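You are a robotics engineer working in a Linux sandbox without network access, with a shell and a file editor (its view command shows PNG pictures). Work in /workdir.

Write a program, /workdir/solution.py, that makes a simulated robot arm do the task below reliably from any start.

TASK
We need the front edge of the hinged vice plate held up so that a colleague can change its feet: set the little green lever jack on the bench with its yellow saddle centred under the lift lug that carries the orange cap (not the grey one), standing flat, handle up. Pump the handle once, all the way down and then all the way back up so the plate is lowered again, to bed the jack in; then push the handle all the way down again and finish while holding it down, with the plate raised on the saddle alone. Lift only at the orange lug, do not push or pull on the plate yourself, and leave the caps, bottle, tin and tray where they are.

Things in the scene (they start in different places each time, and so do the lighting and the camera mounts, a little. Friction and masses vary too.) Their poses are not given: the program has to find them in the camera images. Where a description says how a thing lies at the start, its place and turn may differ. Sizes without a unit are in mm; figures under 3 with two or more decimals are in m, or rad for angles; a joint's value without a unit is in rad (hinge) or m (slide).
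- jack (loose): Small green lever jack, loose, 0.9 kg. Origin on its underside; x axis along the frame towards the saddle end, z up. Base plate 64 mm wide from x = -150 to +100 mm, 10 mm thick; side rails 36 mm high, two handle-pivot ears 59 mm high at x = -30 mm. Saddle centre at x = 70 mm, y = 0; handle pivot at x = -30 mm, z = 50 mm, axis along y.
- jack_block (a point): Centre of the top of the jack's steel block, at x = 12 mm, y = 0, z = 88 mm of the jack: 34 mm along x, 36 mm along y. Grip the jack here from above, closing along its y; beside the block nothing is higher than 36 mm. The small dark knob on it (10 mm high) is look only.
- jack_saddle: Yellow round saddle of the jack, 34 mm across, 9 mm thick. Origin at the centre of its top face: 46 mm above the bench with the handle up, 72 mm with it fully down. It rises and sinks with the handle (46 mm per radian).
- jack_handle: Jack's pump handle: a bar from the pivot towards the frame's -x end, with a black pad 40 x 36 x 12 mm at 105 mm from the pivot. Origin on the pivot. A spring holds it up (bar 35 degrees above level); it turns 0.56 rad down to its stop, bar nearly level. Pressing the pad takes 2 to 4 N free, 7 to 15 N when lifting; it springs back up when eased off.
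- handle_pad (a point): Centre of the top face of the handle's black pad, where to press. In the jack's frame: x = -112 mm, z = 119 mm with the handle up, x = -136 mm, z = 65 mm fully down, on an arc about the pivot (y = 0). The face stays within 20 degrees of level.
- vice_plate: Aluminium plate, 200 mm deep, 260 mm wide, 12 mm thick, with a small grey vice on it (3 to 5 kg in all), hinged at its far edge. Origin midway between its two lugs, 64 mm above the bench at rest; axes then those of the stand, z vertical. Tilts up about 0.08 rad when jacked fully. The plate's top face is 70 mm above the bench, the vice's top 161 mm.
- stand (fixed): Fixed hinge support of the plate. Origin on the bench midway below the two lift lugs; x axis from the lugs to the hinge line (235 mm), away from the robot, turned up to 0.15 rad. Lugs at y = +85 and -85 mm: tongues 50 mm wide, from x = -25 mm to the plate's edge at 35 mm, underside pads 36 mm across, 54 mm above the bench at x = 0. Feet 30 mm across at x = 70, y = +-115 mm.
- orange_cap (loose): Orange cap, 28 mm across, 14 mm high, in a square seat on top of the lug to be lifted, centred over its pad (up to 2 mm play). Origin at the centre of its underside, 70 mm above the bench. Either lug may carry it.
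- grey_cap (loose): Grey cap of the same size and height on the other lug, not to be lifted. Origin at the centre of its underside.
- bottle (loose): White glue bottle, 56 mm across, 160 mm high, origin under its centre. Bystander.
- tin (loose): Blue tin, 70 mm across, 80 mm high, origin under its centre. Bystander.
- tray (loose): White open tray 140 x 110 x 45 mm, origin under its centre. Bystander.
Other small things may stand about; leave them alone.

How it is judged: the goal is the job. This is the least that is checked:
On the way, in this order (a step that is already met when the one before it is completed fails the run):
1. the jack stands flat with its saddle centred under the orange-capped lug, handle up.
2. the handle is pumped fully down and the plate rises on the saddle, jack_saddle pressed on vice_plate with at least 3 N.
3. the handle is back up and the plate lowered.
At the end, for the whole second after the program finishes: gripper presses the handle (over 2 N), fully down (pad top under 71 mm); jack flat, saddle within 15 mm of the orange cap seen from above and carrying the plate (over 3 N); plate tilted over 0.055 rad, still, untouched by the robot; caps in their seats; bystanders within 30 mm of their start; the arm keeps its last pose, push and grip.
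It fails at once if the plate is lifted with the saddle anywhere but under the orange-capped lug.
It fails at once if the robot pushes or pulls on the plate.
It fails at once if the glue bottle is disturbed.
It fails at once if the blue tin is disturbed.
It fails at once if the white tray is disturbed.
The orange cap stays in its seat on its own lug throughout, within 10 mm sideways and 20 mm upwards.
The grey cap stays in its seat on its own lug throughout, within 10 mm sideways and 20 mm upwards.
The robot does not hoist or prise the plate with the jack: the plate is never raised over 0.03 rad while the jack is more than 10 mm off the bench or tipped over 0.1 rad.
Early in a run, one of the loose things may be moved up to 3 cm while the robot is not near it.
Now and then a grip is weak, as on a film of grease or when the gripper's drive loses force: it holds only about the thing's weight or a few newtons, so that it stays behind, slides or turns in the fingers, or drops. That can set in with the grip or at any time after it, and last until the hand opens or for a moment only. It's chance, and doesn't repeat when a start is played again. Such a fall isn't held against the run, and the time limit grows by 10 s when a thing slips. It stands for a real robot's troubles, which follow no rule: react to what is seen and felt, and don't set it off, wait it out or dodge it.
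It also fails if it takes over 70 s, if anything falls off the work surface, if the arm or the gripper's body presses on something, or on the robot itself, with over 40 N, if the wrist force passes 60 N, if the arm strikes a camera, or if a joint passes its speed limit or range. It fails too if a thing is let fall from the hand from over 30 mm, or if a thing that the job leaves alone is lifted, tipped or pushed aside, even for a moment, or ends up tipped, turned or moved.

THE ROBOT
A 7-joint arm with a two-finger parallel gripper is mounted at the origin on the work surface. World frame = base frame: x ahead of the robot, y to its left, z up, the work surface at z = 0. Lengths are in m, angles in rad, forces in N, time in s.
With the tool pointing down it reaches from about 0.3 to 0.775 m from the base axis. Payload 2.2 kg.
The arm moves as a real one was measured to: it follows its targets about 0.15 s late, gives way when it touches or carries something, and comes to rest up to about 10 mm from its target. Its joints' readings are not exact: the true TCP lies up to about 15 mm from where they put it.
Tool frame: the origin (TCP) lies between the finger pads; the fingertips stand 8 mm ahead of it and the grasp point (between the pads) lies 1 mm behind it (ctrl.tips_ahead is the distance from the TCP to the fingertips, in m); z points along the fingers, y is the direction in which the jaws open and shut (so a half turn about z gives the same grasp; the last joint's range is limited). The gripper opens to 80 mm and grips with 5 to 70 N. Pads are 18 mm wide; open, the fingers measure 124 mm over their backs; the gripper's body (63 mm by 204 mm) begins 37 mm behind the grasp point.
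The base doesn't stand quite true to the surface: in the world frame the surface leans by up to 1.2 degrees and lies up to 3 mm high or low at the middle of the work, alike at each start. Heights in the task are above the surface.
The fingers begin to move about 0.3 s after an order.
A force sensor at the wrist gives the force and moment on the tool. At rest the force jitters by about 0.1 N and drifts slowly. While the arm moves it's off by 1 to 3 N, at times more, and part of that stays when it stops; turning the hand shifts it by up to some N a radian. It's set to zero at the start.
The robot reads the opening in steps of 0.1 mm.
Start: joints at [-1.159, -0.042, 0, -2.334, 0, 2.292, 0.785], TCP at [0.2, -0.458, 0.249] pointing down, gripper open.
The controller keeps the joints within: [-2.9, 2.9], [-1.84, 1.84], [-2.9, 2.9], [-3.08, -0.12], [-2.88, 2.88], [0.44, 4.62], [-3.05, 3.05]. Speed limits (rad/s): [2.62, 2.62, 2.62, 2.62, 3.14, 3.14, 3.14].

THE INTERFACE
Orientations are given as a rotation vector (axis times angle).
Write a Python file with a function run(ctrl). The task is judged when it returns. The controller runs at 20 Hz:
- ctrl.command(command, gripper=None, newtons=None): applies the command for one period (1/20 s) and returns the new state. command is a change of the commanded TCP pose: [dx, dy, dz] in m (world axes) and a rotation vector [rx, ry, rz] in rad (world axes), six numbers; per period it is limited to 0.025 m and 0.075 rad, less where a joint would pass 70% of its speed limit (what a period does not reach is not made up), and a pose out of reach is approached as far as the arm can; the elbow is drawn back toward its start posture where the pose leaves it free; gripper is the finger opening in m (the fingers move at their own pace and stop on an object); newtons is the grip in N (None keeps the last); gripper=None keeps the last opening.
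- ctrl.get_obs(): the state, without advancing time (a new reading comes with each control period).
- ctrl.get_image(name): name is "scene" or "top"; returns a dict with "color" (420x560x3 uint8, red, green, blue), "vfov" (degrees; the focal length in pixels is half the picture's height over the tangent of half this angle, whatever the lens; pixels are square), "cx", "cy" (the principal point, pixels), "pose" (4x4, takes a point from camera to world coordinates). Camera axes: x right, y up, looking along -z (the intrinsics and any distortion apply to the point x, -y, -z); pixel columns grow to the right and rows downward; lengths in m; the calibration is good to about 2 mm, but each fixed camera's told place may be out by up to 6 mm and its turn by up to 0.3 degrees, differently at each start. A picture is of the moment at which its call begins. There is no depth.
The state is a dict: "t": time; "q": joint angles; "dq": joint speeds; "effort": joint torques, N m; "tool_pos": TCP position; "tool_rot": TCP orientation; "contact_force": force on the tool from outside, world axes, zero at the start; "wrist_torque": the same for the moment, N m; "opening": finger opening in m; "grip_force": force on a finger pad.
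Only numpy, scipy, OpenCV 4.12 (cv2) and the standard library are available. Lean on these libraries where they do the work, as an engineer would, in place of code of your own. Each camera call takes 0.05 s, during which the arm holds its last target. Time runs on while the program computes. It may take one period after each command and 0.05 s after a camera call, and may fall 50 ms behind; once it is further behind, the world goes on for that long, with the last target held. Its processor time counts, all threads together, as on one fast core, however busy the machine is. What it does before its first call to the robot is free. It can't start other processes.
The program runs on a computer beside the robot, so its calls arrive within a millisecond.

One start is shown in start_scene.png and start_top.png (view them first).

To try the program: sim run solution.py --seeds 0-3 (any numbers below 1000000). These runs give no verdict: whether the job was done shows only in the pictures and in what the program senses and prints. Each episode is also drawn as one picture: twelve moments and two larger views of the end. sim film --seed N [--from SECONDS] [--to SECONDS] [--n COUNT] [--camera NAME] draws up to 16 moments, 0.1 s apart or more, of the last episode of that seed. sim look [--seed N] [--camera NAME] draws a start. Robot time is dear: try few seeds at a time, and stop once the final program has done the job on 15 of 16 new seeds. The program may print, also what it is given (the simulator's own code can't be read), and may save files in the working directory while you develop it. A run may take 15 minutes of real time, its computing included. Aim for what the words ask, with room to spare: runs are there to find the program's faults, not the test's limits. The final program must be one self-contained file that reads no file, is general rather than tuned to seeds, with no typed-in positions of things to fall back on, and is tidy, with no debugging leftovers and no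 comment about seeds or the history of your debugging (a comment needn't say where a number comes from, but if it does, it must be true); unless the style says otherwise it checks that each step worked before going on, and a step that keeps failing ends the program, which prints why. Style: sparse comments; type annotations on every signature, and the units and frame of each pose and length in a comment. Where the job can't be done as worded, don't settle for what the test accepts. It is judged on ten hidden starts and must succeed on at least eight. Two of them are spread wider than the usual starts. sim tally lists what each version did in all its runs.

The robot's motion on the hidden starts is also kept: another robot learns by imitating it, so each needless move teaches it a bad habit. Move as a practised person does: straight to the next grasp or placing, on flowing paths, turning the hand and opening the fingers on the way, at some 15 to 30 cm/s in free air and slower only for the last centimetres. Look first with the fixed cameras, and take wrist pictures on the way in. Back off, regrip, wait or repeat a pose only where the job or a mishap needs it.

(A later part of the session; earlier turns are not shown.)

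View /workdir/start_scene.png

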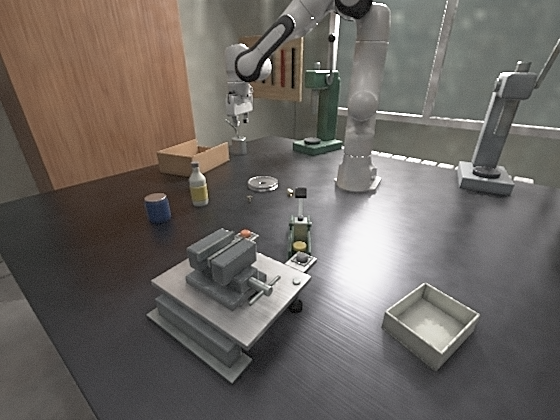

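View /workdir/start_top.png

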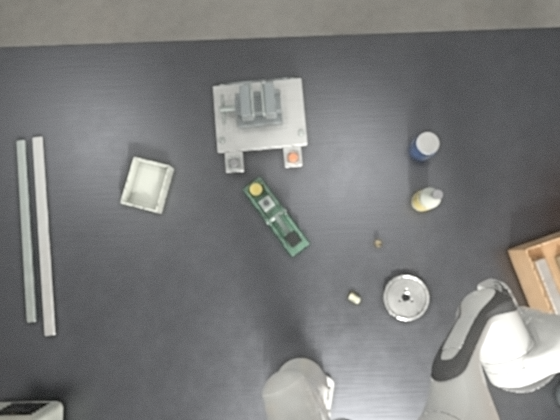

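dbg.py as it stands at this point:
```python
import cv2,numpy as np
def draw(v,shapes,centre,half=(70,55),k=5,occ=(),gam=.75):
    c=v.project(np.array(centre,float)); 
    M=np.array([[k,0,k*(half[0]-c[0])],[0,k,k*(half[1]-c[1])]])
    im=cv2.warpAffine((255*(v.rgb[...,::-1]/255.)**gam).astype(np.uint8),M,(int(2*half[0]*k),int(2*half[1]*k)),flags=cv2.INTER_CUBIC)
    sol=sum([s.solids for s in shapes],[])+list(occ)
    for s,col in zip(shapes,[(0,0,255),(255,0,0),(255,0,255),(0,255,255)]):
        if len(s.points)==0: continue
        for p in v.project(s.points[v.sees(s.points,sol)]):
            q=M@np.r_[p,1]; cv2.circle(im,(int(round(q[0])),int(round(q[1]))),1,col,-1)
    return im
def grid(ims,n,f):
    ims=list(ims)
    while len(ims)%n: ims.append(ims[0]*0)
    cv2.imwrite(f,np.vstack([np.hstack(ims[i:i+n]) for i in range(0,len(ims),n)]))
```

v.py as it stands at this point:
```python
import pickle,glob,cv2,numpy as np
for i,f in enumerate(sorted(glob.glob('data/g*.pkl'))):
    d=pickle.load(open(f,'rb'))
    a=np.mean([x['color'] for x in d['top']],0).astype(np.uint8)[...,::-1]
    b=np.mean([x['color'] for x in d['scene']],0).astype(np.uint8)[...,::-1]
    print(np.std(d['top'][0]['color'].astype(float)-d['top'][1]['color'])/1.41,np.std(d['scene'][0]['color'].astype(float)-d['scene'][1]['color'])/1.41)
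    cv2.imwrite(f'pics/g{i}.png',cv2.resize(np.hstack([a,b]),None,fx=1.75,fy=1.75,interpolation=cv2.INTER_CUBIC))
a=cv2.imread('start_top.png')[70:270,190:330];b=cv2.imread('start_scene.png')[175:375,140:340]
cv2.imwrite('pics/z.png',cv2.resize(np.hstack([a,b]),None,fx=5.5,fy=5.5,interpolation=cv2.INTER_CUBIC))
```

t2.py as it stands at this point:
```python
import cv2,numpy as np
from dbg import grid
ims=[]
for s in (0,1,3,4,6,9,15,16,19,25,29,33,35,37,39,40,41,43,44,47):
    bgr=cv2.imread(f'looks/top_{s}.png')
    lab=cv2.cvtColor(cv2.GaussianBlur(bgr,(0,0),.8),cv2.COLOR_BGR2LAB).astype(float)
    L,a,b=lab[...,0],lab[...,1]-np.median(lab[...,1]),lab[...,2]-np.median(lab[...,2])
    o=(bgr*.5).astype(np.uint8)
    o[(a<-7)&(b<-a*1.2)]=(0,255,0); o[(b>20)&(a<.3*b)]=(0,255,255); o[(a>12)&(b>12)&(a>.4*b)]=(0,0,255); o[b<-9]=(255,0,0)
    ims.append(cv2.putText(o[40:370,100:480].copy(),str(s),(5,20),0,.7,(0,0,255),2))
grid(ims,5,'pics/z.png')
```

```bash
cd /workdir; cat > p2.py <<'E'


# ---------------------------------------------------------------- planning

def circles(xs: ArrayLike, ys: ArrayLike, radius: float, layer: int, margin: float) -> Array:
    # mm in, rows of (x, y, radius, margin) in m and the layer out; jack frame
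    return np.array([[x / 1e3, y / 1e3, radius / 1e3, margin / 1e3, layer]
                     for x, y in product(xs, ys)])


# What the held jack and the hand sweep, by the layer of obstacles each part can meet.
GROUND, MIDDLE, HIGH, OVERHANG = range(4)
SWEEP = np.vstack([circles(np.linspace(-118, 68, 8), [0], 32, GROUND, 50),
                   circles([-143, 93], [-25, 25], 9, GROUND, 50),
                   circles([12], [-28, 0, 28], 17, MIDDLE, 25),
                   circles([-30], [-22, 22], 14, MIDDLE, 25),
                   circles([-55, -75], [0], 11, MIDDLE, 25),
                   circles([11], [-76, -38, 38, 76], 31, HIGH, 50),
                   circles([-125, -80, 30, 72], [0], 34, OVERHANG, 25)])
LAYER = SWEEP[:, 4]


class Obstacles:
    """Distance maps of everything the jack and the hand must keep clear of."""

    CELL = 0.004                      # m
    CORNER = np.array([-0.05, -0.7])  # m, bench frame
    GRID = CORNER + CELL * np.moveaxis(np.indices((270, 350)), 0, -1)

    def __init__(self, stand: Array) -> None:
        # stand: pose (m, m, rad), bench frame
        self.stand = stand
        self.local = (self.GRID - stand[:2]) @ frame(stand)[:2, :2]
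        self.local[..., 1] = abs(self.local[..., 1])
        self.plate = np.minimum(self.block(35, 250, -130, 130), self.block(-25, 60, 60, 110))
        self.legs = np.minimum(self.block(55, 85, 100, 130), self.block(195, 275, -140, 140))
        self.vice = self.block(95, 225, -115, 115)
        self.clutter = np.zeros(self.plate.shape, bool)
        self.cans: dict[str, Array] = {}  # (x, y, radius) in m, bench frame, by colour
        self.maps = np.zeros((4, *self.plate.shape))

    def block(self, x0: float, x1: float, y0: float, y1: float) -> Array:
        # distance map (m) of a rectangle (mm, stand frame) and its mirror image in y
        x, y = self.local[..., 0] * 1e3, self.local[..., 1] * 1e3
        dx, dy = np.maximum(x0 - x, x - x1), np.maximum(y0 - y, y - y1)
        return (np.hypot(dx.clip(0), dy.clip(0)) + np.maximum(dx, dy).clip(None, 0)) / 1e3

    def update(self, top: View, jack: Array) -> None:
        # jack: pose (m, m, rad), bench frame; what the arm hides is kept as last seen
        edges = cv2.Canny(cv2.GaussianBlur(top.rgb, (0, 0), 0.8), 45, 75)
        for model, pose in ((JACK, jack), (PLATE, self.stand)):
            hull = cv2.convexHull(top.project(apply(frame(pose), model.points)).astype(np.int32))
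            cv2.polylines(cv2.fillConvexPoly(edges, hull, 0), [hull], True, 0, 7)
        edges = cv2.morphologyEx(edges * (1 - top.hidden), cv2.MORPH_CLOSE, np.ones((5, 5)))
        outlines, _ = cv2.findContours(edges, cv2.RETR_EXTERNAL, cv2.CHAIN_APPROX_SIMPLE)
        cv2.drawContours(edges, outlines, -1, 255, cv2.FILLED)
        pixels = np.float32(top.project(np.dstack([self.GRID, np.full(self.plate.shape, 0.01)])))
        things, hidden = (cv2.remap(m, pixels, None, cv2.INTER_LINEAR) > 0
                          for m in (edges, top.hidden))
        self.clutter = np.where(hidden, self.clutter, things)
        # The bottle's label and the tin's wall show on the side facing the camera.
        for colour, radius, height in (("yellow", 0.028, 0.05), ("blue", 0.035, 0.04)):  # m
            for side in top.locate(top.blobs(colour, 25, 900), height):
                away = side - top.camera[:2, 3]
                centre = side + 0.8 * radius * away / np.linalg.norm(away)
                rim = [[*(centre + d), height] for d in product((-0.04, 0.04), repeat=2)]
                known = self.cans.get(colour, centre)
                if (apart(side, offset(jack, SADDLE_X)) > 0.05 and apart(centre, known) < 0.05
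                        and 0.25 < centre[0] < 0.95 and top.sees(np.array(rim)).all()):
                    self.cans[colour] = np.r_[centre, radius]
                    break

    def build(self) -> None:
        far = np.array([9.0, 9.0, 0.0])
        bottle, tin = (np.linalg.norm(self.GRID - can[:2], axis=2) - can[2]
                       for can in (self.cans.get("yellow", far), self.cans.get("blue", far)))
        outside, inside = (cv2.distanceTransform(m.view(np.uint8), cv2.DIST_L2, 5) * self.CELL
                           for m in (~self.clutter, self.clutter))
        self.maps = np.array([np.min([outside - inside, self.legs, bottle, tin], 0),
                              np.min([self.plate, bottle, tin], 0),
                              np.minimum(self.vice, bottle), self.plate])

    def distance(self, layer: ArrayLike, places: Array) -> Array:
        # m from places (x, y, ...; m, bench frame) to the nearest obstacle of the layer
        i, j = np.moveaxis((places[..., :2] - self.CORNER) / self.CELL, -1, 0)
        return map_coordinates(self.maps, np.broadcast_arrays(layer, i, j), order=1, mode="nearest")

    def gaps(self, jacks: Array) -> Array:
        # m of room for each circle of SWEEP at jack poses (m, m, rad; bench frame)
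        centres = offset(jacks[..., None, :], SWEEP[:, 0], SWEEP[:, 1])
        return self.distance(LAYER, centres) - SWEEP[:, 2]

    def crowding(self, jacks: Array) -> Array:
        # penalty for each circle of SWEEP at jack poses (m, m, rad; bench frame)
        short = (1 - self.gaps(jacks) / SWEEP[:, 3]).clip(0)
        return short * short * np.where(LAYER == OVERHANG, 0.1, 3 * short)


def choose_place(obstacles: Obstacles, lug: Array) -> Array:
    # jack pose (m, m, rad; bench frame) under the lug: square to the plate unless crowded
    skews = np.linspace(-1.1, 1.1, 45)
    places = offset(lug + np.outer(skews, [0, 0, 1]), -SADDLE_X)
    entering = obstacles.crowding(offset(places[:, None], np.linspace(-LEAD_IN, 0, 5)))
    pumping = obstacles.crowding(offset(places[:, None], np.linspace(-0.15, 0, 5)))
    cost = (entering[..., LAYER != OVERHANG].sum((1, 2)) + pumping[..., LAYER == HIGH].sum((1, 2))
            + 2 * skews ** 2)
    return places[cost.argmin()]


def spline_basis(controls: int, samples: int) -> Array:
    degree = min(3, controls - 1)
    knots = np.r_[[0] * degree, np.linspace(0, 1, controls - degree + 1), [1] * degree]
    return BSpline.design_matrix(np.linspace(0, 1, samples), knots, degree).toarray()


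def relax(obstacles: Obstacles, corners: Array) -> tuple[Array, float]:
    """Pull a rough route taut and clear of obstacles; returns the route and its cost."""
    # corners and route: jack poses (m, m, rad), bench frame
    controls, samples, metric = 9, 36, np.array([1, 1, 0.1])
    basis = spline_basis(controls, samples)
    first, second = np.diff(basis, 1, 0), np.diff(basis, 2, 0)
    elastic = samples * first.T @ first + 0.004 * samples ** 3 * second.T @ second
    points = make_interp_spline(np.linspace(0, 1, len(corners)), corners * metric, k=1)(
        np.linspace(0, 1, controls))
    points[-2] = offset(corners[-1], -0.008) * metric
    nudges = np.vstack([np.zeros(3), 1e-5 * np.eye(3)])[:, None]

    def cost(free: Array) -> tuple[float, Array]:
        points[1:-2] = free.reshape(-1, 3) / 20
        jacks = (basis @ points + nudges) / metric
        reach = np.hypot(jacks[..., 0], jacks[..., 1])
        penalty = (obstacles.crowding(jacks).sum(2)
                   + ((reach - reach.clip(0.34, 0.74)) / 0.02) ** 2) / samples
        slope = basis.T @ (penalty[1:] - penalty[0]).T / 1e-5 + 2 * elastic @ points
        return penalty[0].sum() + (points * (elastic @ points)).sum(), slope[1:-2].ravel() / 20

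    best = minimize(cost, points[1:-2].ravel() * 20, jac=True, method="L-BFGS-B",
                    options={"maxfun": 60, "ftol": 2e-5})
    total, _ = cost(best.x)
    return spline_basis(controls, 120) @ points / metric, total


def plan_carry(obstacles: Obstacles, jack: Array, place: Array, hand_yaw: float,
               holding: bool) -> tuple[Array, float]:
    """The jack's route to the start of the lead-in, and the hand's yaw to grip it with."""
    # poses (m, m, rad) and yaws (rad) in the bench frame
    end = offset(place, -LEAD_IN)
    short = float(wrap(jack[2] - end[2]))
    solid = LAYER != OVERHANG
    needed = np.minimum(obstacles.gaps(np.array([jack, end])).min(0) - 0.004, 0.008)[solid]
    options = []
    for turn, retreat in product((short, short - np.copysign(2 * np.pi, short)), (0, 0.24, 0.3)):
        if options and (abs(turn) > 3.9 or retreat > 0.25):
            continue
        start = np.r_[jack[:2], end[2] + turn]
        corners = np.linspace(start, end, 4)
        if retreat:
            corners[1:3, 0] = np.minimum(corners[1:3, 0], obstacles.stand[0] - retreat)
            corners[1:3, 1:] = start[1:], end[1:]
        route, cost = relax(obstacles, corners)
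        if (obstacles.gaps(route)[:, solid] < needed).any():
            continue
        for flip in (-np.pi, 0, np.pi):
            last_joint = np.pi / 4 + np.arctan2(route[:, 1], route[:, 0]) - route[:, 2] - flip
            swing = abs(start[2] + flip - hand_yaw)
            if abs(last_joint).max() < (3.02 if holding else 2.92) and not (holding and swing > 1):
                options.append((cost + 0.02 * swing, route, start[2] + flip))
    if not options:
        raise Failure("no clear route for the jack")
    return min(options, key=lambda option: option[0])[1:]


def rounded(corners: ArrayLike, radius: float) -> Array:
    # waypoints (m, m, m, rad; bench frame) of a polyline with its corners cut by radius (m)
    corners = np.asarray(corners, float)
    path = [corners[:1]]
    for before, corner, after in zip(corners, corners[1:], corners[2:]):
        ends = [corner + (p - corner) * min(share, radius / (np.linalg.norm((p - corner)[:3]) + 1e-9))
                for p, share in ((before, 0.5), (after, 0.5))]
        path.append(spline_basis(3, 20) @ [ends[0], corner, ends[1]])
    return np.vstack([*path, corners[-1:]])


# ---------------------------------------------------------------- the arm

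class Arm:
    """Tracks waypoints, trimming out the arm's friction and sag.

    A state is a waypoint followed by the hand's tilt about the bench's x and y axes (rad).
    """

    PERIOD, LAG = 0.05, 0.15  # s
    STIFFNESS = 800.0         # N/m
    TURN_ARM = 0.2            # m of path that one rad of yaw counts for

    def __init__(self, ctrl: Any) -> None:
        self.ctrl = ctrl
        self.obs = ctrl.get_obs()
        self.misread = np.zeros(3)  # m, bench frame: the TCP as seen minus the TCP as read
        self.goal, self.sent = self.state, self.state
        self.trim = np.zeros(6)
        self.lean = np.zeros(2)     # rad, wanted tilt in the hand's own heading
        self.speed = 0.0            # m/s
        self.goals = deque([np.r_[self.obs["t"], self.goal]], maxlen=8)
        self.forces = deque([self.obs["contact_force"]], maxlen=4)

    @property
    def tool(self) -> Array:
        # transform (m) from the tool frame to the bench frame
        read = transform(self.obs["tool_pos"], self.obs["tool_rot"])
        return transform(self.misread) @ TO_BENCH @ read

    @property
    def state(self) -> Array:
        tool, q = self.tool, self.obs["q"]
        rough = q[0] + q[2] - q[6] + np.pi / 4
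        yaw = rough + wrap(np.arctan2(tool[1, 0], tool[0, 0]) - rough)
        return np.r_[tool[:3, 3], yaw, tool[1, 2], -tool[0, 2]]

    @property
    def force(self) -> Array:
        # N on the tool, world axes, smoothed
        return np.mean(self.forces, 0)

    def step(self, waypoint: Array | None = None, opening: float | None = None,
             grip: float | None = None, trimmed: ArrayLike = 1) -> None:
        # waypoint (m, m, m, rad; bench frame), opening in m, grip in N; trimmed: mask of axes
        waypoint = self.goal[:4] if waypoint is None else waypoint
        self.goal = np.r_[waypoint, offset([0, 0, waypoint[3]], *self.lean)[:2]]
        move = self.goal + self.trim - self.sent
        x, y = self.sent[:2]
        base_turn = (x * move[1] - y * move[0]) / (x * x + y * y)
        move /= max(1, np.linalg.norm(move[:3]) / 0.02, np.linalg.norm(move[3:]) / 0.074,
                    abs(move[3] - base_turn) / 0.1)
        old, new = (Rotation.from_rotvec([*s[4:], 0]) * Rotation.from_rotvec([0, 0, s[3]])
                    for s in (self.sent, self.sent + move))
        command = np.array([move[:3], (new * old.inv()).as_rotvec()]) @ TO_BENCH[:3, :3]
        self.obs = self.ctrl.command(command.ravel(), opening, grip)
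        self.sent = self.sent + move
        self.forces.append(self.obs["contact_force"])
        self.goals.append(np.r_[self.obs["t"], self.sent - self.trim])
        times, *axes = np.transpose(self.goals)
        error = [np.interp(self.obs["t"] - self.LAG, times, axis) for axis in axes] - self.state
        limit = np.repeat([0.04, 0.08], 3)
        self.trim = (self.trim + 0.16 * error * trimmed).clip(-limit, limit)

    def along(self, path: Array, speeds: ArrayLike, slow: float = 0.0,
              end_speed: float = 0.0) -> Iterator[tuple[Array, float]]:
        """Yield one waypoint a period, with the length left, keeping acceleration gentle."""
        # path: waypoints (m, m, m, rad; bench frame); speeds in m/s; the last `slow` m go slowly
        steps = np.linalg.norm(np.diff(path, axis=0) * [1, 1, 1, self.TURN_ARM], axis=1)
        marks = np.r_[0, np.cumsum(steps + 1e-9)]
        grid = np.linspace(0, marks[-1], 300)
        limits = np.interp(grid, marks, np.broadcast_to(speeds, marks.shape))
        limits[grid > marks[-1] - slow] = 0.07
        limits[-1] = end_speed
        done = 0.0
        while done < marks[-1]:
            ahead = grid >= done
            braking = 2 * 0.5 * (grid[ahead] - done - self.speed * self.PERIOD / 2).clip(0)
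            allowed = np.sqrt(limits[ahead] ** 2 + braking).min()
            self.speed = max(min(allowed, self.speed + 0.7 * self.PERIOD), 0.015)
            done = min(done + self.speed * self.PERIOD, marks[-1])
            yield np.array([np.interp(done, marks, axis) for axis in path.T]), marks[-1] - done
        self.speed = end_speed

    def settled(self, tolerance: float) -> bool:
        # tolerance in m, horizontal
        return apart(self.state, self.goal) < tolerance and abs(self.state[3] - self.goal[3]) < 0.02


# ---------------------------------------------------------------- the job

class Job:
    """The steps of the task and what is known of the scene."""

    def __init__(self, ctrl: Any) -> None:
        self.ctrl, self.arm = ctrl, Arm(ctrl)
        top = View(ctrl.get_image("top"))
        scene = ctrl.get_image("scene")
        self.stand, self.lug = find_stand(top)  # poses (m, m, rad), bench frame
        plate = PLATE.moved(frame(self.stand))
        self.plate = plate.blank()
        self.jack = find_jack(top, self.plate)  # pose (m, m, rad), bench frame
        # Shift the scene camera until it agrees with the top one.
        self.scene_to_bench = TO_BENCH
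        both, pivot = plate + JACK.moved(frame(self.jack)), self.stand[:2]
        for span in ((0.036, 0.036, 0, 0), (0.004, 0.004, 0, 0.004)):
            move, _ = search([Match(View(scene, self.scene_to_bench), both, pivot)], span)
            seen = transform([*(pivot + move[:2]), move[3]], [0, 0, move[2]])
            self.scene_to_bench = transform([*pivot, 0]) @ np.linalg.inv(seen) @ self.scene_to_bench
        self.obstacles = Obstacles(self.stand)
        self.obstacles.update(top, self.jack)
        self.trail: list[Array] = []    # poses (m, m, rad; bench frame) the held jack passed
        self.held = np.zeros(3)         # the jack's pose (m, m, rad) in the hand's heading frame
        self.unloaded = self.arm.force  # N, the sensor's reading with nothing touched
        self.tip_gap = ctrl.tips_ahead + 0.003  # m, TCP above the pad's centre when touching

    def look(self, name: str) -> View:
        if name == "scene":
            return View(self.ctrl.get_image(name), self.scene_to_bench)
        view, q, tcp = View(self.ctrl.get_image(name)), self.arm.obs["q"], self.arm.state[:3]
        out, left, up = frame([0, 0, q[0]])[:3, :3].T
        # Rough outline of the arm; m, bench frame.
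        shoulder, wrist = 0.333 * up, tcp + 0.21 * up - 0.088 * out
        elbow = shoulder + 0.327 * (np.sin(q[1] + 0.255) * out + np.cos(q[1] + 0.255) * up)
        for a, b, radius in ((0 * up, shoulder, 0.13), (shoulder, elbow, 0.13), (elbow, wrist, 0.08),
                             (elbow, wrist + 0.07 * left, 0.08), (wrist, tcp + 0.23 * up, 0.06),
                             (tcp + 0.05 * up, tcp + 0.28 * up, 0.055),
                             (*apply(self.arm.tool, [[0, -0.08, -0.08], [0, 0.08, -0.08]]), 0.052)):
            view.hide(a, b, radius)
        return view

    def occluders(self) -> Shape:
        return self.plate + HAND.moved(self.arm.tool)

    def sight_hand(self, top: View) -> None:
        """Measure how far the joint readings are out from the disc on top of the wrist."""
        cover = WRIST_COVER.moved(self.arm.tool)
        hidden, top.hidden = top.hidden, np.zeros_like(top.hidden)
        move, score = search([Match(top, cover, self.arm.state)], (0.024, 0.024))
        top.hidden = hidden
        if score > 0.55:
            self.arm.misread[:2] += move

    def jack_moved(self, views: Sequence[View]) -> bool:
        shape = JACK.moved(frame(self.jack)) + self.occluders()
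        matches = [Match(view, shape, self.jack) for view in views]
        before = agreement(matches, list(product((-0.002, 0, 0.002), repeat=2))).max()
        move, score = search(matches, (0.032, 0.032, 0.12))
        if score < max(GOOD_FIT, before + 0.06) or sum(m.size for m in matches) < 100:
            return False
        self.jack, _ = fit(views, JACK, self.jack + move, (0.004, 0.004, 0.08), self.occluders())
        return True

    def grip_place(self, hand_yaw: float) -> Array:
        # waypoint (m, m, m, rad; bench frame) on the block, with the yaw nearest hand_yaw (rad)
        x, y, yaw = offset(self.jack, GRIP_X)
        return np.array([x, y, GRIP_Z, hand_yaw + wrap(2 * (yaw - hand_yaw)) / 2])

    def way_to(self, target: Array, height: float) -> Array:
        # path from the present goal over to a waypoint (m, m, m, rad; bench frame) at height (m)
        start = self.arm.goal[:4]
        if apart(start, target) < 0.012 and abs(start[3] - target[3]) < 0.3:
            return np.array([start, target])
        if apart(start, target) < 0.05 and abs(start[3] - target[3]) < 0.5:
            height = max(target[2] + 0.045, start[2] - 0.04)
        rise = [[*start[:2], height, start[3]]] if start[2] < height - 0.01 else []
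        return rounded([start, *rise, [*target[:2], height, target[3]], target], 0.07)

    def reach(self) -> None:
        """Bring the open fingers down around the block, watching the jack on the way."""
        arm = self.arm
        self.obstacles.build()
        place = choose_place(self.obstacles, self.lug)
        yaw = arm.goal[3]
        if not self.on_lead_in(place):
            _, yaw = plan_carry(self.obstacles, self.jack, place, yaw, holding=False)
        looks = [(0.34, "top"), (0.15, "scene"), (0.09, "top"), (0.05, "scene")]  # m left to go
        left = np.inf
        while left > 0:
            fingers = offset(self.jack, GRIP_X, np.array([-0.04, 0.04]))
            room = self.obstacles.distance(MIDDLE, fingers).min()
            opening = float(np.clip(0.02 + 2 * room, 0.054, 0.07))
            for waypoint, left in arm.along(self.way_to(self.grip_place(yaw), 0.22), 0.28, 0.03):
                arm.step(waypoint, opening)
                if left > 0.05:
                    self.unloaded = arm.force
                elif arm.force[2] - self.unloaded[2] > 8:
                    raise Mishap("the fingers met something on the way down")
                if looks and left < looks[0][0]:
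                    mark, camera = looks.pop(0)
                    if mark - left > 0.08:
                        continue
                    view = self.look(camera)
                    if camera == "top" and mark < 0.1:
                        self.sight_hand(view)
                    elif self.jack_moved([view]):
                        left = np.inf
                        break
                    elif camera == "top":
                        self.obstacles.update(view, self.jack)

    def grip(self) -> Array:
        """Close on the block; returns the jack's place (m, m, rad; bench frame) under the lug."""
        arm = self.arm
        arm.step(opening=0.0, grip=70)
        top = self.look("top")
        self.obstacles.update(top, self.jack)
        for _ in range(30):
            arm.step(trimmed=arm.obs["opening"] > BLOCK_WIDTH + 0.012)
            if arm.obs["opening"] < BLOCK_WIDTH + 0.001:
                break
        arm.step(trimmed=0)
        if abs(arm.obs["opening"] - BLOCK_WIDTH) > 0.004:
            raise Mishap("the fingers did not close on the block")
        state = arm.state
        along = (self.jack[:2] - state[:2]) @ [np.cos(state[3]), np.sin(state[3])]
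        self.held = np.array([along, 0, np.pi * np.round((self.jack[2] - state[3]) / np.pi)])
        arm.lean = offset([0, 0, -state[3]], *state[4:])[:2]
        self.obstacles.build()
        return choose_place(self.obstacles, self.lug)

    def in_hand(self, state: Array) -> Array:
        # pose (m, m, rad) of the held jack for a state or waypoint of the hand; bench frame
        return offset(state[[0, 1, 3]], *self.held[:2]) + [0, 0, self.held[2]]

    def hand_path(self, jacks: Array, heights: ArrayLike) -> Array:
        # waypoints that take the held jack through poses (m, m, rad; bench frame) at heights (m)
        hands = offset(jacks - [0, 0, self.held[2]], *-self.held[:2])
        hands[:, 2] += 2 * np.pi * np.round((self.arm.goal[3] - hands[0, 2]) / (2 * np.pi))
        return np.insert(hands, 2, GRIP_Z + heights, axis=1)

    def on_lead_in(self, place: Array) -> bool:
        # place: the jack's final pose (m, m, rad), bench frame
        x, y, _ = apply(np.linalg.inv(frame(place)) @ frame(self.jack), [SADDLE_X, 0, 0])
        return (-0.06 < x - SADDLE_X < 0.02 and abs(y) < 0.025
                and abs(wrap(self.jack[2] - place[2])) < 0.3)

    def watch_grip(self, level: Array) -> None:
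        # level: the force reading (N, world axes) to be expected
        self.jack = self.in_hand(self.arm.state)
        self.trail.append(self.jack)
        if abs(self.arm.obs["opening"] - BLOCK_WIDTH) > 0.004:
            raise Mishap("the jack slipped out of the fingers")
        if apart(self.arm.force, level) > 16:
            raise Mishap("the jack caught on something")

    def carry(self, place: Array) -> None:
        """Carry the jack just above the bench, so that a slip leaves it standing."""
        # place: the jack's final pose (m, m, rad), bench frame
        arm = self.arm
        route, _ = plan_carry(self.obstacles, self.in_hand(arm.goal), place, arm.goal[3], True)
        steps = np.linalg.norm(np.diff(route, axis=0) * [1, 1, arm.TURN_ARM], axis=1)
        gone = np.r_[0, np.cumsum(steps)]
        # The saddle must stay low wherever it is near the plate's underside.
        headroom = (self.obstacles.distance(OVERHANG, offset(route, SADDLE_X)) - 0.025) / 0.02
        share = np.minimum(headroom.clip(0.1, 1), (gone[-1] - gone) / 0.04 + 0.25)
        heights = CARRY_HEIGHT * gaussian_filter1d(share, 2) * (1 - np.exp(-gone / 0.006))
        path = self.hand_path(route, heights)
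        room = self.obstacles.gaps(route)[:, LAYER != OVERHANG].min(1)
        speeds = np.minimum(np.interp(room, [0.01, 0.03], [0.1, 0.25]), 0.05 + 8 * gone)
        level, aloft = self.unloaded - [0, 0, JACK_WEIGHT], 0
        for count, (waypoint, _) in enumerate(arm.along(path, speeds, end_speed=0.06)):
            if count < 4:
                arm.trim[2] += JACK_WEIGHT / arm.STIFFNESS / 4
            arm.step(waypoint)
            self.watch_grip(level)
            aloft = aloft + 1 if arm.state[2] > GRIP_Z + 0.009 else 0
            if aloft > 4:
                if arm.force[2] - level[2] > 0.55 * JACK_WEIGHT:
                    raise Mishap("the jack slid down in the fingers")
                level += 0.08 * (arm.force - level)
                self.unloaded = level + [0, 0, JACK_WEIGHT]

    def slide_step(self, waypoint: Array | None = None) -> bool:
        """One period with the jack pressed lightly on the bench; returns whether it rests there."""
        # waypoint (m, m, m, rad), bench frame
        arm = self.arm
        push = arm.obs["contact_force"][2] - self.unloaded[2]
        arm.trim[2] += 0.2 * (push - 2.5) / arm.STIFFNESS
        arm.step(waypoint, trimmed=[1, 1, 0, 1, 0, 0])
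        self.watch_grip(self.unloaded)
        return arm.force[2] - self.unloaded[2] > -2

    def sight_held_jack(self) -> None:
        state = self.arm.state
        jack, score = fit([self.look("scene")], JACK, self.jack, (0.02, 0.02, 0.04),
                          self.occluders())
        if score < GOOD_FIT - 0.05 or apart(jack, self.jack) > 0.018:
            raise Mishap("the jack is not where the hand should have it")
        self.held = np.r_[offset([0, 0, -state[3]], *(jack - state[:3])[:2])[:2], self.held[2]]
        self.held[2] += 0.5 * wrap(jack[2] - self.jack[2])
        self.held[:2] += offset([0, 0, -state[3]], *(offset(jack, SADDLE_X)
                                - offset(self.in_hand(state), SADDLE_X))[:2])[:2]

    def slide_in(self, place: Array) -> None:
        """Land the jack short of the lug and slide it home, guided by the scene camera."""
        # place: the jack's final pose (m, m, rad), bench frame
        arm = self.arm
        for look_at in (0.052, 0.012, -1):  # m left to go
            path = np.vstack([arm.goal[:4], self.hand_path(place[None], 0.0)])
            for waypoint, left in arm.along(path, 0.06):
                resting = self.slide_step(waypoint)
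                if left < look_at:
                    if not (resting or any(self.slide_step() for _ in range(20))):
                        raise Mishap("the jack did not come to rest on the bench")
                    self.sight_held_jack()
                    break
        for _ in range(20):
            self.slide_step()
            if apart(offset(self.jack, SADDLE_X), self.lug) < 0.0015:
                break

    def release(self) -> None:
        arm = self.arm
        for _ in range(25):
            arm.step(opening=0.058, trimmed=arm.obs["opening"] > BLOCK_WIDTH + 0.002)
            if arm.obs["opening"] > BLOCK_WIDTH + 0.008:
                arm.lean, arm.speed = np.zeros(2), 0.0
                return
        raise Failure("the gripper does not open")

    def on_arc(self, z: float) -> Array:
        # waypoint (m, m, m, rad; bench frame) on the pad's arc, or its run-up, at TCP height z (m)
        arm_x, arm_z = PAD_UP - PIVOT
        height = z - self.tip_gap - PIVOT[1]
        within = np.clip(height, arm_z - PAD_TRAVEL, arm_z)
        x = PIVOT[0] - np.sqrt(arm_x ** 2 + arm_z ** 2 - within ** 2) + 0.7 * max(height - arm_z, 0)
        return np.r_[offset(self.jack, x)[:2], z, self.arm.goal[3]]

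    def go_to_handle(self) -> None:
        """Hop from the block to the pad, closing the fingers and checking the jack's place."""
        arm = self.arm
        start, above = arm.goal[:4], self.on_arc(PAD_UP[1] + self.tip_gap + 0.03)
        end = self.on_arc(above[2] - 0.012)
        path = rounded([start, [*start[:2], above[2], start[3]], above, end], 0.045)
        for waypoint, _ in arm.along(path, 0.2, end_speed=0.04):
            arm.step(waypoint, 0.0 if waypoint[2] > GRIP_Z + 0.025 else None, 20)
        top = self.look("top")
        self.sight_hand(top)
        self.check_centred([top, self.look("scene")], CENTRED)

    def check_centred(self, views: Sequence[View], tolerance: float) -> None:
        # tolerance in m, between the saddle and the lug's pad seen from above
        jack, score = fit(views, JACK, self.jack, (0.016, 0.016, 0.08), self.occluders())
        if score < GOOD_FIT - 0.05:
            raise Mishap("the jack is not seen under the lug")
        self.jack, self.trail = jack, []
        miss = apart(offset(jack, SADDLE_X), self.lug)
        if miss > tolerance:
            raise Mishap(f"the saddle is {miss * 1e3:.0f} mm off the lug's centre")

    def plate_tilt(self, scene: View) -> float:
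        # rad, about the hinge
        tilts = np.linspace(0, 0.1, 6)
        hinge = np.array([HINGE_X, 0, 0.064])  # m, stand frame
        shapes = [PLATE.moved(frame(self.stand) @ transform(hinge, (0, t, 0)) @ transform(-hinge))
                  for t in tilts]
        return float(tilts[np.argmax([agreement([Match(scene, s, self.stand)]) for s in shapes])])

    def pump_step(self, speed: float) -> float:
        """Move along the pad's arc for one period, yielding sideways; returns the push (N)."""
        # speed in m/s, upwards
        arm = self.arm
        load = arm.obs["contact_force"] - self.unloaded
        z = arm.goal[2] + speed * arm.PERIOD
        waypoint = self.on_arc(z + max(load[2], 0) / arm.STIFFNESS)
        waypoint[2] = z
        arm.trim[:2] += 0.12 * load[:2] / arm.STIFFNESS
        arm.step(waypoint, trimmed=[1, 1, 0, 1, 1, 1])
        return float(arm.obs["contact_force"][2] - self.unloaded[2])

    def press(self) -> None:
        """Push the handle down to its stop and see that the plate has risen."""
        arm = self.arm
        bottom = PAD_UP[1] - PAD_TRAVEL  # m, the pad's height on the stop
        self.unloaded, push, speed = arm.force, 0.0, arm.speed
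        for _ in range(120):
            before = arm.state[2]
            speed = min(speed + 0.02, 0.08 if push > 6 else 0.055, 0.005 * (PRESS_FORCE + 2 - push))
            push = self.pump_step(-speed)
            if arm.state[2] < bottom + self.tip_gap - 0.02:
                raise Mishap("the fingers missed the handle's pad")
            if push > PRESS_FORCE - 2 and before - arm.state[2] < 0.0003:
                break
        else:
            raise Mishap("the handle did not reach its stop")
        if arm.state[2] > bottom + self.tip_gap + 0.018 or self.plate_tilt(self.look("scene")) < 0.055:
            raise Mishap("the handle stopped without raising the plate fully")
        self.tip_gap = arm.state[2] - bottom

    def ease_off(self) -> None:
        """Let the handle spring all the way up, until the fingers just leave it."""
        arm = self.arm
        top, speed = PAD_UP[1] + self.tip_gap + 0.004, 0.0  # m, m/s
        for _ in range(60):
            if arm.state[2] > top:
                break
            speed = min(speed + 0.035, 0.1, 0.015 + 3 * (top - arm.state[2]))
            self.pump_step(speed)
        arm.speed = 0.0

    def pump(self) -> None:
        try:
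            self.press()
            self.ease_off()
            scene = self.look("scene")
            if self.plate_tilt(scene) > 0.01:
                raise Failure("the plate did not come down with the handle released")
            self.check_centred([scene], CENTRED + 0.004)
            self.press()
        except Mishap:
            self.ease_off()
            raise

    def recover(self) -> None:
        """Set down and let go of whatever is held, then find the jack again."""
        arm = self.arm
        arm.speed = 0.0
        if self.trail and abs(arm.obs["opening"] - BLOCK_WIDTH) < 0.004:
            for _ in range(15):
                load = arm.obs["contact_force"] - self.unloaded
                arm.trim[:3] += 0.2 * load / arm.STIFFNESS
                arm.step(trimmed=0)
                if np.linalg.norm(load) < 3:
                    break
        elif arm.obs["opening"] < BLOCK_WIDTH or not self.trail:
            self.go(np.array([arm.goal[:4], [*arm.goal[:2], 0.16, arm.goal[3]]]))
        self.release()
        guesses = [self.jack]
        for pose in self.trail[::-1]:
            if apart(pose, guesses[-1]) > 0.025 or abs(pose[2] - guesses[-1][2]) > 0.2:
                guesses.append(pose)
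        views, others = [self.look("scene"), self.look("top")], self.occluders()
        self.jack, score = max((fit(views, JACK, guess, (0.024, 0.024, 0.16), others)
                                for guess in guesses[:5]), key=lambda found: found[1])
        self.trail = []
        if score < GOOD_FIT + 0.1:
            # Swing the arm out of the top camera's way.
            bearing = np.arctan2(arm.goal[1], arm.goal[0]) - 0.8
            aside = np.array([0.4 * np.cos(bearing), 0.4 * np.sin(bearing), 0.24, arm.goal[3] - 0.8])
            self.go(self.way_to(aside, 0.24))
            self.jack = find_jack(self.look("top"), self.plate)

    def go(self, path: Array) -> None:
        # path: waypoints (m, m, m, rad), bench frame
        for waypoint, _ in self.arm.along(path, 0.25):
            self.arm.step(waypoint, 0.058)

    def attempt(self) -> None:
        self.reach()
        place = self.grip()
        if not self.on_lead_in(place):
            self.carry(place)
        self.slide_in(place)
        self.release()
        self.go_to_handle()
        self.pump()


def run(ctrl: Any) -> None:
    try:
        job = Job(ctrl)
        for tries_left in reversed(range(TRIES)):
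            try:
                job.attempt()
                print("Done: the handle is held down and the plate is up on the saddle.")
                return
            except Mishap as mishap:
                if not tries_left:
                    raise Failure(f"{mishap}, after {TRIES} tries") from mishap
                print(f"Trying again: {mishap}.")
                job.recover()
    except Failure as failure:
        print(f"Stopped: {failure}.")
E
cat p1.py p2.py > solution.py
cat > t6.py <<'E'
from solution import *; from dbg import *; import pickle,glob,time,sys
np.set_printoptions(precision=0,suppress=True,linewidth=200)
nom=pickle.load(open(sorted(glob.glob('data/g*.pkl'))[0],'rb'))['top'][0]
ims=[];show=eval(sys.argv[2])
for s in eval(sys.argv[1]):
    v=View(dict(nom,color=cv2.imread(f'looks/top_{s}.png')[...,::-1].copy()))
    try:
        st,lug=find_stand(v); P=PLATE.moved(frame(st)); j=find_jack(v,P.blank());t0=time.process_time()
        ob=Obstacles(st);ob.update(v,j);ob.build();pl=choose_place(ob,lug);t1=time.process_time()
        r,y=plan_carry(ob,j,pl,-1.16,False)
    except Failure as e: print(s,'FAIL',e); continue
    G=lambda p:np.array([ob.gaps(p)[...,LAYER==l].min() for l in range(4)])*1e3
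    print(s,len(ob.cans),'start',G(j),'route',G(r),'place',G(offset(pl,np.linspace(-.085,0,5))),'skew %.2f turn %.2f yaw %.2f len %.2f/%.2f padr %.2f t %.2f %.2f'%(pl[2]-st[2],r[0,2]-r[-1,2],y,np.hypot(*np.diff(r[:,:2],axis=0).T).sum(),apart(r[0],r[-1]),np.hypot(*offset(pl,-.136)[:2]),t1-t0,time.process_time()-t1))
    if s in show:
        im=v.rgb[...,::-1].copy()
        for p in v.project(np.c_[ob.GRID[ob.clutter],np.full(ob.clutter.sum(),.01)]).round().astype(int): cv2.circle(im,tuple(p.tolist()),0,(0,0,255))
        im=cv2.resize(im,None,fx=1.25,fy=1.25); pr=lambda p,z:(v.project(np.c_[p[:,:2],np.full(len(p),z)])*1.25).astype(np.int32)
        for p in [*r[::12],pl]: cv2.polylines(im,[pr(offset(p,np.array([-.15,.1,.1,-.15]),np.array([-1,-1,1,1])*.032),0.02)],True,(0,255,255),1)
        cv2.polylines(im,[pr(offset(r,.011),.02)],False,(255,0,255),2)
        for c in ob.cans.values(): cv2.polylines(im,[pr(offset([*c[:2],0],c[2]*np.cos(np.arange(20)/3.18),c[2]*np.sin(np.arange(20)/3.18)),z) for z in (0,.08)],True,(0,255,0),1)
        ims.append(cv2.putText(im[70:500,120:610].copy(),str(s),(5,20),0,.7,(0,0,255),2))
grid(ims,4,'pics/z.png')
E
OPENBLAS_NUM_THREADS=1 python3 t6.py "range(48)" "(2,3,6,8,9,16,25,32,37,41,43,47)"
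```

View /workdir/pics/z.png

```text
0 2 start [110. 203. 287. 146.] route [101. 100.  96.  24.] place [ 24.  15.  96. -57.] skew -0.05 turn -0.29 yaw -0.49 len 0.36/0.36 padr 0.51 t 0.04 0.03
1 FAIL no clear route for the jack
2 2 start [78. 81. 89. 79.] route [48. 28. 89. 13.] place [ 16.   6.  32. -57.] skew -0.90 turn 0.84 yaw -0.20 len 0.28/0.22 padr 0.46 t 0.04 0.04
3 2 start [ 50.  34. 106. -30.] route [ 50.  34. 106. -30.] place [ 26.  14. 115. -58.] skew -0.10 turn 0.47 yaw 0.37 len 0.14/0.12 padr 0.49 t 0.04 0.03
4 2 start [ 62.  47. 231. -26.] route [ 62.  47. 164. -26.] place [ 26.  14. 115. -59.] skew -0.10 turn -3.09 yaw -0.20 len 0.16/0.14 padr 0.41 t 0.04 0.06
5 2 start [ 15.  80. 140.  84.] route [ 15.  80. 140.  21.] place [ 27.  12. 102. -58.] skew 0.25 turn -1.56 yaw -1.38 len 0.16/0.04 padr 0.44 t 0.04 0.05
6 2 start [ 88.  70. 212.   6.] route [ 88.  70. 154.   6.] place [ 24.  15. 119. -57.] skew 0.05 turn 2.52 yaw 2.51 len 0.05/0.04 padr 0.45 t 0.04 0.06
7 2 start [ 12.  23. 106.  17.] route [ 12.  23. 106.  17.] place [ 26.  14. 115. -57.] skew -0.10 turn -0.40 yaw -0.62 len 0.11/0.09 padr 0.43 t 0.04 0.04
8 2 start [108.  60. 136.  29.] route [ 60.  60. 128.  24.] place [ 26.  14. 115. -57.] skew 0.10 turn 1.96 yaw 2.11 len 0.04/0.03 padr 0.43 t 0.04 0.03
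9 2 start [ 14. 113. 142.  99.] route [ 14.  73. 109.  23.] place [ 23.  16. 123. -59.] skew 0.00 turn -3.21 yaw 0.03 len 0.24/0.22 padr 0.39 t 0.04 0.08
10 2 start [ 31. 123. 150.  46.] route [ 31.  63. 136.  19.] place [ 26.  14. 115. -57.] skew -0.10 turn -1.11 yaw -1.35 len 0.34/0.33 padr 0.43 t 0.04 0.03
11 2 start [ 15. 104. 177.  76.] route [ 15.  77. 147.  15.] place [ 24.   8.  75. -58.] skew 0.55 turn -2.58 yaw -2.16 len 0.08/0.06 padr 0.53 t 0.03 0.06
12 2 start [86. 27. 90. 20.] route [86. 27. 90. 20.] place [ 24.  15. 119. -57.] skew -0.05 turn -1.09 yaw -1.25 len 0.07/0.06 padr 0.39 t 0.03 0.02
13 2 start [ 15. 111. 169. 122.] route [ 15. 100.  59.  24.] place [ 24.  15.  59. -57.] skew -0.05 turn 1.37 yaw 1.25 len 0.39/0.21 padr 0.47 t 0.04 0.07
14 2 start [ 13.  80. 130.  32.] route [13. 13. 78. 15.] place [  3.   8.  32. -57.] skew 1.00 turn -2.22 yaw -1.14 len 0.33/0.24 padr 0.61 t 0.04 0.05
15 2 start [ 20.  47. 108. -13.] route [ 20.  47. 108. -13.] place [ 26.  14. 115. -57.] skew 0.10 turn 0.49 yaw 0.43 len 0.11/0.09 padr 0.52 t 0.03 0.03
16 2 start [  9.   5. 114. -67.] route [  9.   5. 114. -67.] place [ 15.   6.  78. -58.] skew 0.75 turn 2.19 yaw 2.90 len 0.66/0.20 padr 0.43 t 0.03 0.09
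17 2 start [ 12. 111. 184.  90.] route [ 12.  84. 154.  16.] place [ 26.   9.  79. -58.] skew 0.50 turn 0.26 yaw 0.70 len 0.39/0.13 padr 0.52 t 0.04 0.04
18 2 start [15. 70. 74. 29.] route [15. 58. 73. 18.] place [ 11.  11.  89. -57.] skew 0.40 turn 0.57 yaw 0.81 len 0.31/0.26 padr 0.41 t 0.04 0.04
19 2 start [34. 45. 98. 16.] route [34. 45. 98. 16.] place [ 26.  14. 115. -58.] skew 0.10 turn 1.01 yaw 0.97 len 0.09/0.06 padr 0.52 t 0.03 0.03
20 2 start [ 16.  71. 129.  79.] route [ 16.  71. 129.  15.] place [ 24.   8.  75. -57.] skew 0.55 turn 1.06 yaw 1.60 len 0.14/0.09 padr 0.45 t 0.03 0.03
21 2 start [ 18. 159. 228.  94.] route [ 18.  99. 200.  24.] place [ 26.  14. 115. -58.] skew 0.10 turn -0.98 yaw -1.00 len 0.17/0.15 padr 0.42 t 0.04 0.03
22 2 start [ 17. 169. 220. 121.] route [ 17.  99. 130.  24.] place [ 26.  14. 115. -58.] skew 0.10 turn 1.30 yaw 1.45 len 0.32/0.25 padr 0.47 t 0.03 0.04
23 2 start [ 15.  76. 132.  88.] route [15. 76. 45. 23.] place [ 27.  13.  44. -57.] skew -0.15 turn 1.35 yaw 1.05 len 0.35/0.20 padr 0.48 t 0.03 0.05
24 2 start [ 87. 142. 172. 152.] route [69. 73. 39. 19.] place [ 27.  12.  39. -58.] skew -0.35 turn -1.99 yaw 0.77 len 0.30/0.29 padr 0.46 t 0.03 0.02
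25 2 start [ 17.  12. 117. -34.] route [ 17.  12.  86. -34.] place [  4.   7.  36. -57.] skew -0.95 turn -1.72 yaw 0.45 len 0.21/0.07 padr 0.51 t 0.03 0.05
26 2 start [ 20.  98. 246.  30.] route [ 20.  98. 167.  24.] place [ 24.  15. 119. -58.] skew 0.05 turn 2.35 yaw 2.43 len 0.17/0.13 padr 0.47 t 0.03 0.03
27 2 start [111.  32. 102.  25.] route [ 76.  32. 102.  24.] place [ 26.  14. 115. -58.] skew -0.10 turn -0.77 yaw -0.95 len 0.15/0.14 padr 0.40 t 0.04 0.02
28 2 start [ 89.  87. 248.  15.] route [ 89.  85. 157.  15.] place [ 24.  15. 119. -57.] skew -0.05 turn 2.58 yaw 2.37 len 0.28/0.27 padr 0.45 t 0.03 0.04
29 2 start [88. 42. 93. 14.] route [88. 42. 93. 14.] place [ 26.  14. 115. -57.] skew -0.10 turn 1.25 yaw 1.09 len 0.12/0.11 padr 0.47 t 0.04 0.02
30 2 start [ 13. 106. 123.  98.] route [ 13.  84. 123.  16.] place [ 26.   9.  79. -58.] skew 0.50 turn 0.48 yaw 1.03 len 0.40/0.24 padr 0.46 t 0.04 0.05
31 2 start [ 11. 100. 135. 111.] route [11. 99. 65. 24.] place [ 26.  14.  64. -58.] skew -0.10 turn 0.54 yaw 0.40 len 0.41/0.31 padr 0.43 t 0.04 0.05
32 2 start [59. 49.  9. 63.] route [47. 42.  9. 18.] place [ 24.  15. 119. -57.] skew 0.05 turn 0.14 yaw 0.15 len 0.28/0.25 padr 0.38 t 0.03 0.04
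33 2 start [ 18.  57. 116.  54.] route [ 18.  57. 116.  24.] place [ 26.  14. 115. -58.] skew -0.10 turn 1.80 yaw 1.60 len 0.24/0.20 padr 0.40 t 0.04 0.05
34 2 start [ 14. 138. 229.  71.] route [ 14.  91. 161.  17.] place [ 27.  10.  84. -58.] skew 0.45 turn -0.96 yaw -0.49 len 0.17/0.14 padr 0.48 t 0.04 0.04
35 2 start [ 42.  28. 156. -36.] route [ 42.  28. 155. -36.] place [ 26.  14. 115. -57.] skew 0.10 turn -3.16 yaw 0.23 len 0.18/0.09 padr 0.39 t 0.04 0.07
36 2 start [ 18.  65. 126.  34.] route [18. 65. 70. 24.] place [ 26.  14.  67. -58.] skew -0.10 turn 1.99 yaw 1.83 len 0.21/0.13 padr 0.46 t 0.04 0.04
37 2 start [ 22. 106. 208.  41.] route [ 22. 100. 204.  24.] place [ 24.  15. 119. -57.] skew -0.05 turn 0.15 yaw 0.18 len 0.22/0.22 padr 0.45 t 0.04 0.03
38 2 start [ 11.  98. 240.  47.] route [ 11.  88. 145.  24.] place [ 26.  14. 115. -58.] skew 0.10 turn -3.66 yaw -0.41 len 0.19/0.17 padr 0.50 t 0.04 0.08
39 2 start [106.  93. 153.  16.] route [106.  93. 153.  16.] place [ 24.  15. 119. -58.] skew 0.05 turn 0.15 yaw 0.14 len 0.05/0.04 padr 0.49 t 0.04 0.03
40 2 start [ 17. 122. 169. 120.] route [ 17.  91. 169.  14.] place [ 14.   7.  86. -57.] skew -0.65 turn -0.89 yaw -1.67 len 0.34/0.18 padr 0.53 t 0.03 0.03
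41 2 start [53. 28. 90. -5.] route [53. 27. 90. -5.] place [ 24.  15. 119. -57.] skew 0.05 turn 0.38 yaw 0.52 len 0.15/0.12 padr 0.48 t 0.03 0.02
42 2 start [ 18.  88. 186.  44.] route [18. 88. 85. 24.] place [ 26.  14.  86. -58.] skew -0.10 turn 2.09 yaw 2.01 len 0.28/0.26 padr 0.51 t 0.03 0.02
43 2 start [ 12. 106. 165.  46.] route [ 12.  70. 113.  19.] place [ 27.  12.  67. -57.] skew -0.35 turn 1.80 yaw 1.54 len 0.34/0.33 padr 0.40 t 0.03 0.02
44 2 start [76. 31. 85.  6.] route [62. 31. 85.  6.] place [ 24.  15. 119. -58.] skew -0.05 turn -1.79 yaw -1.67 len 0.12/0.11 padr 0.38 t 0.03 0.02
45 2 start [ 20. 184. 249. 142.] route [ 20.  87. 136.  24.] place [ 24.  15. 119. -57.] skew 0.05 turn -3.31 yaw -0.04 len 0.24/0.24 padr 0.46 t 0.03 0.04
46 2 start [ 19. 122. 207.  50.] route [ 19. 100. 102.  24.] place [ 24.  15. 103. -57.] skew -0.05 turn -0.55 yaw -0.56 len 0.26/0.25 padr 0.48 t 0.03 0.02
47 2 start [ 28. 155. 255.  88.] route [ 28.  56. 111.  17.] place [ 27.  13.  67. -57.] skew -0.20 turn 2.45 yaw 2.15 len 0.42/0.41 padr 0.41 t 0.03 0.03
```

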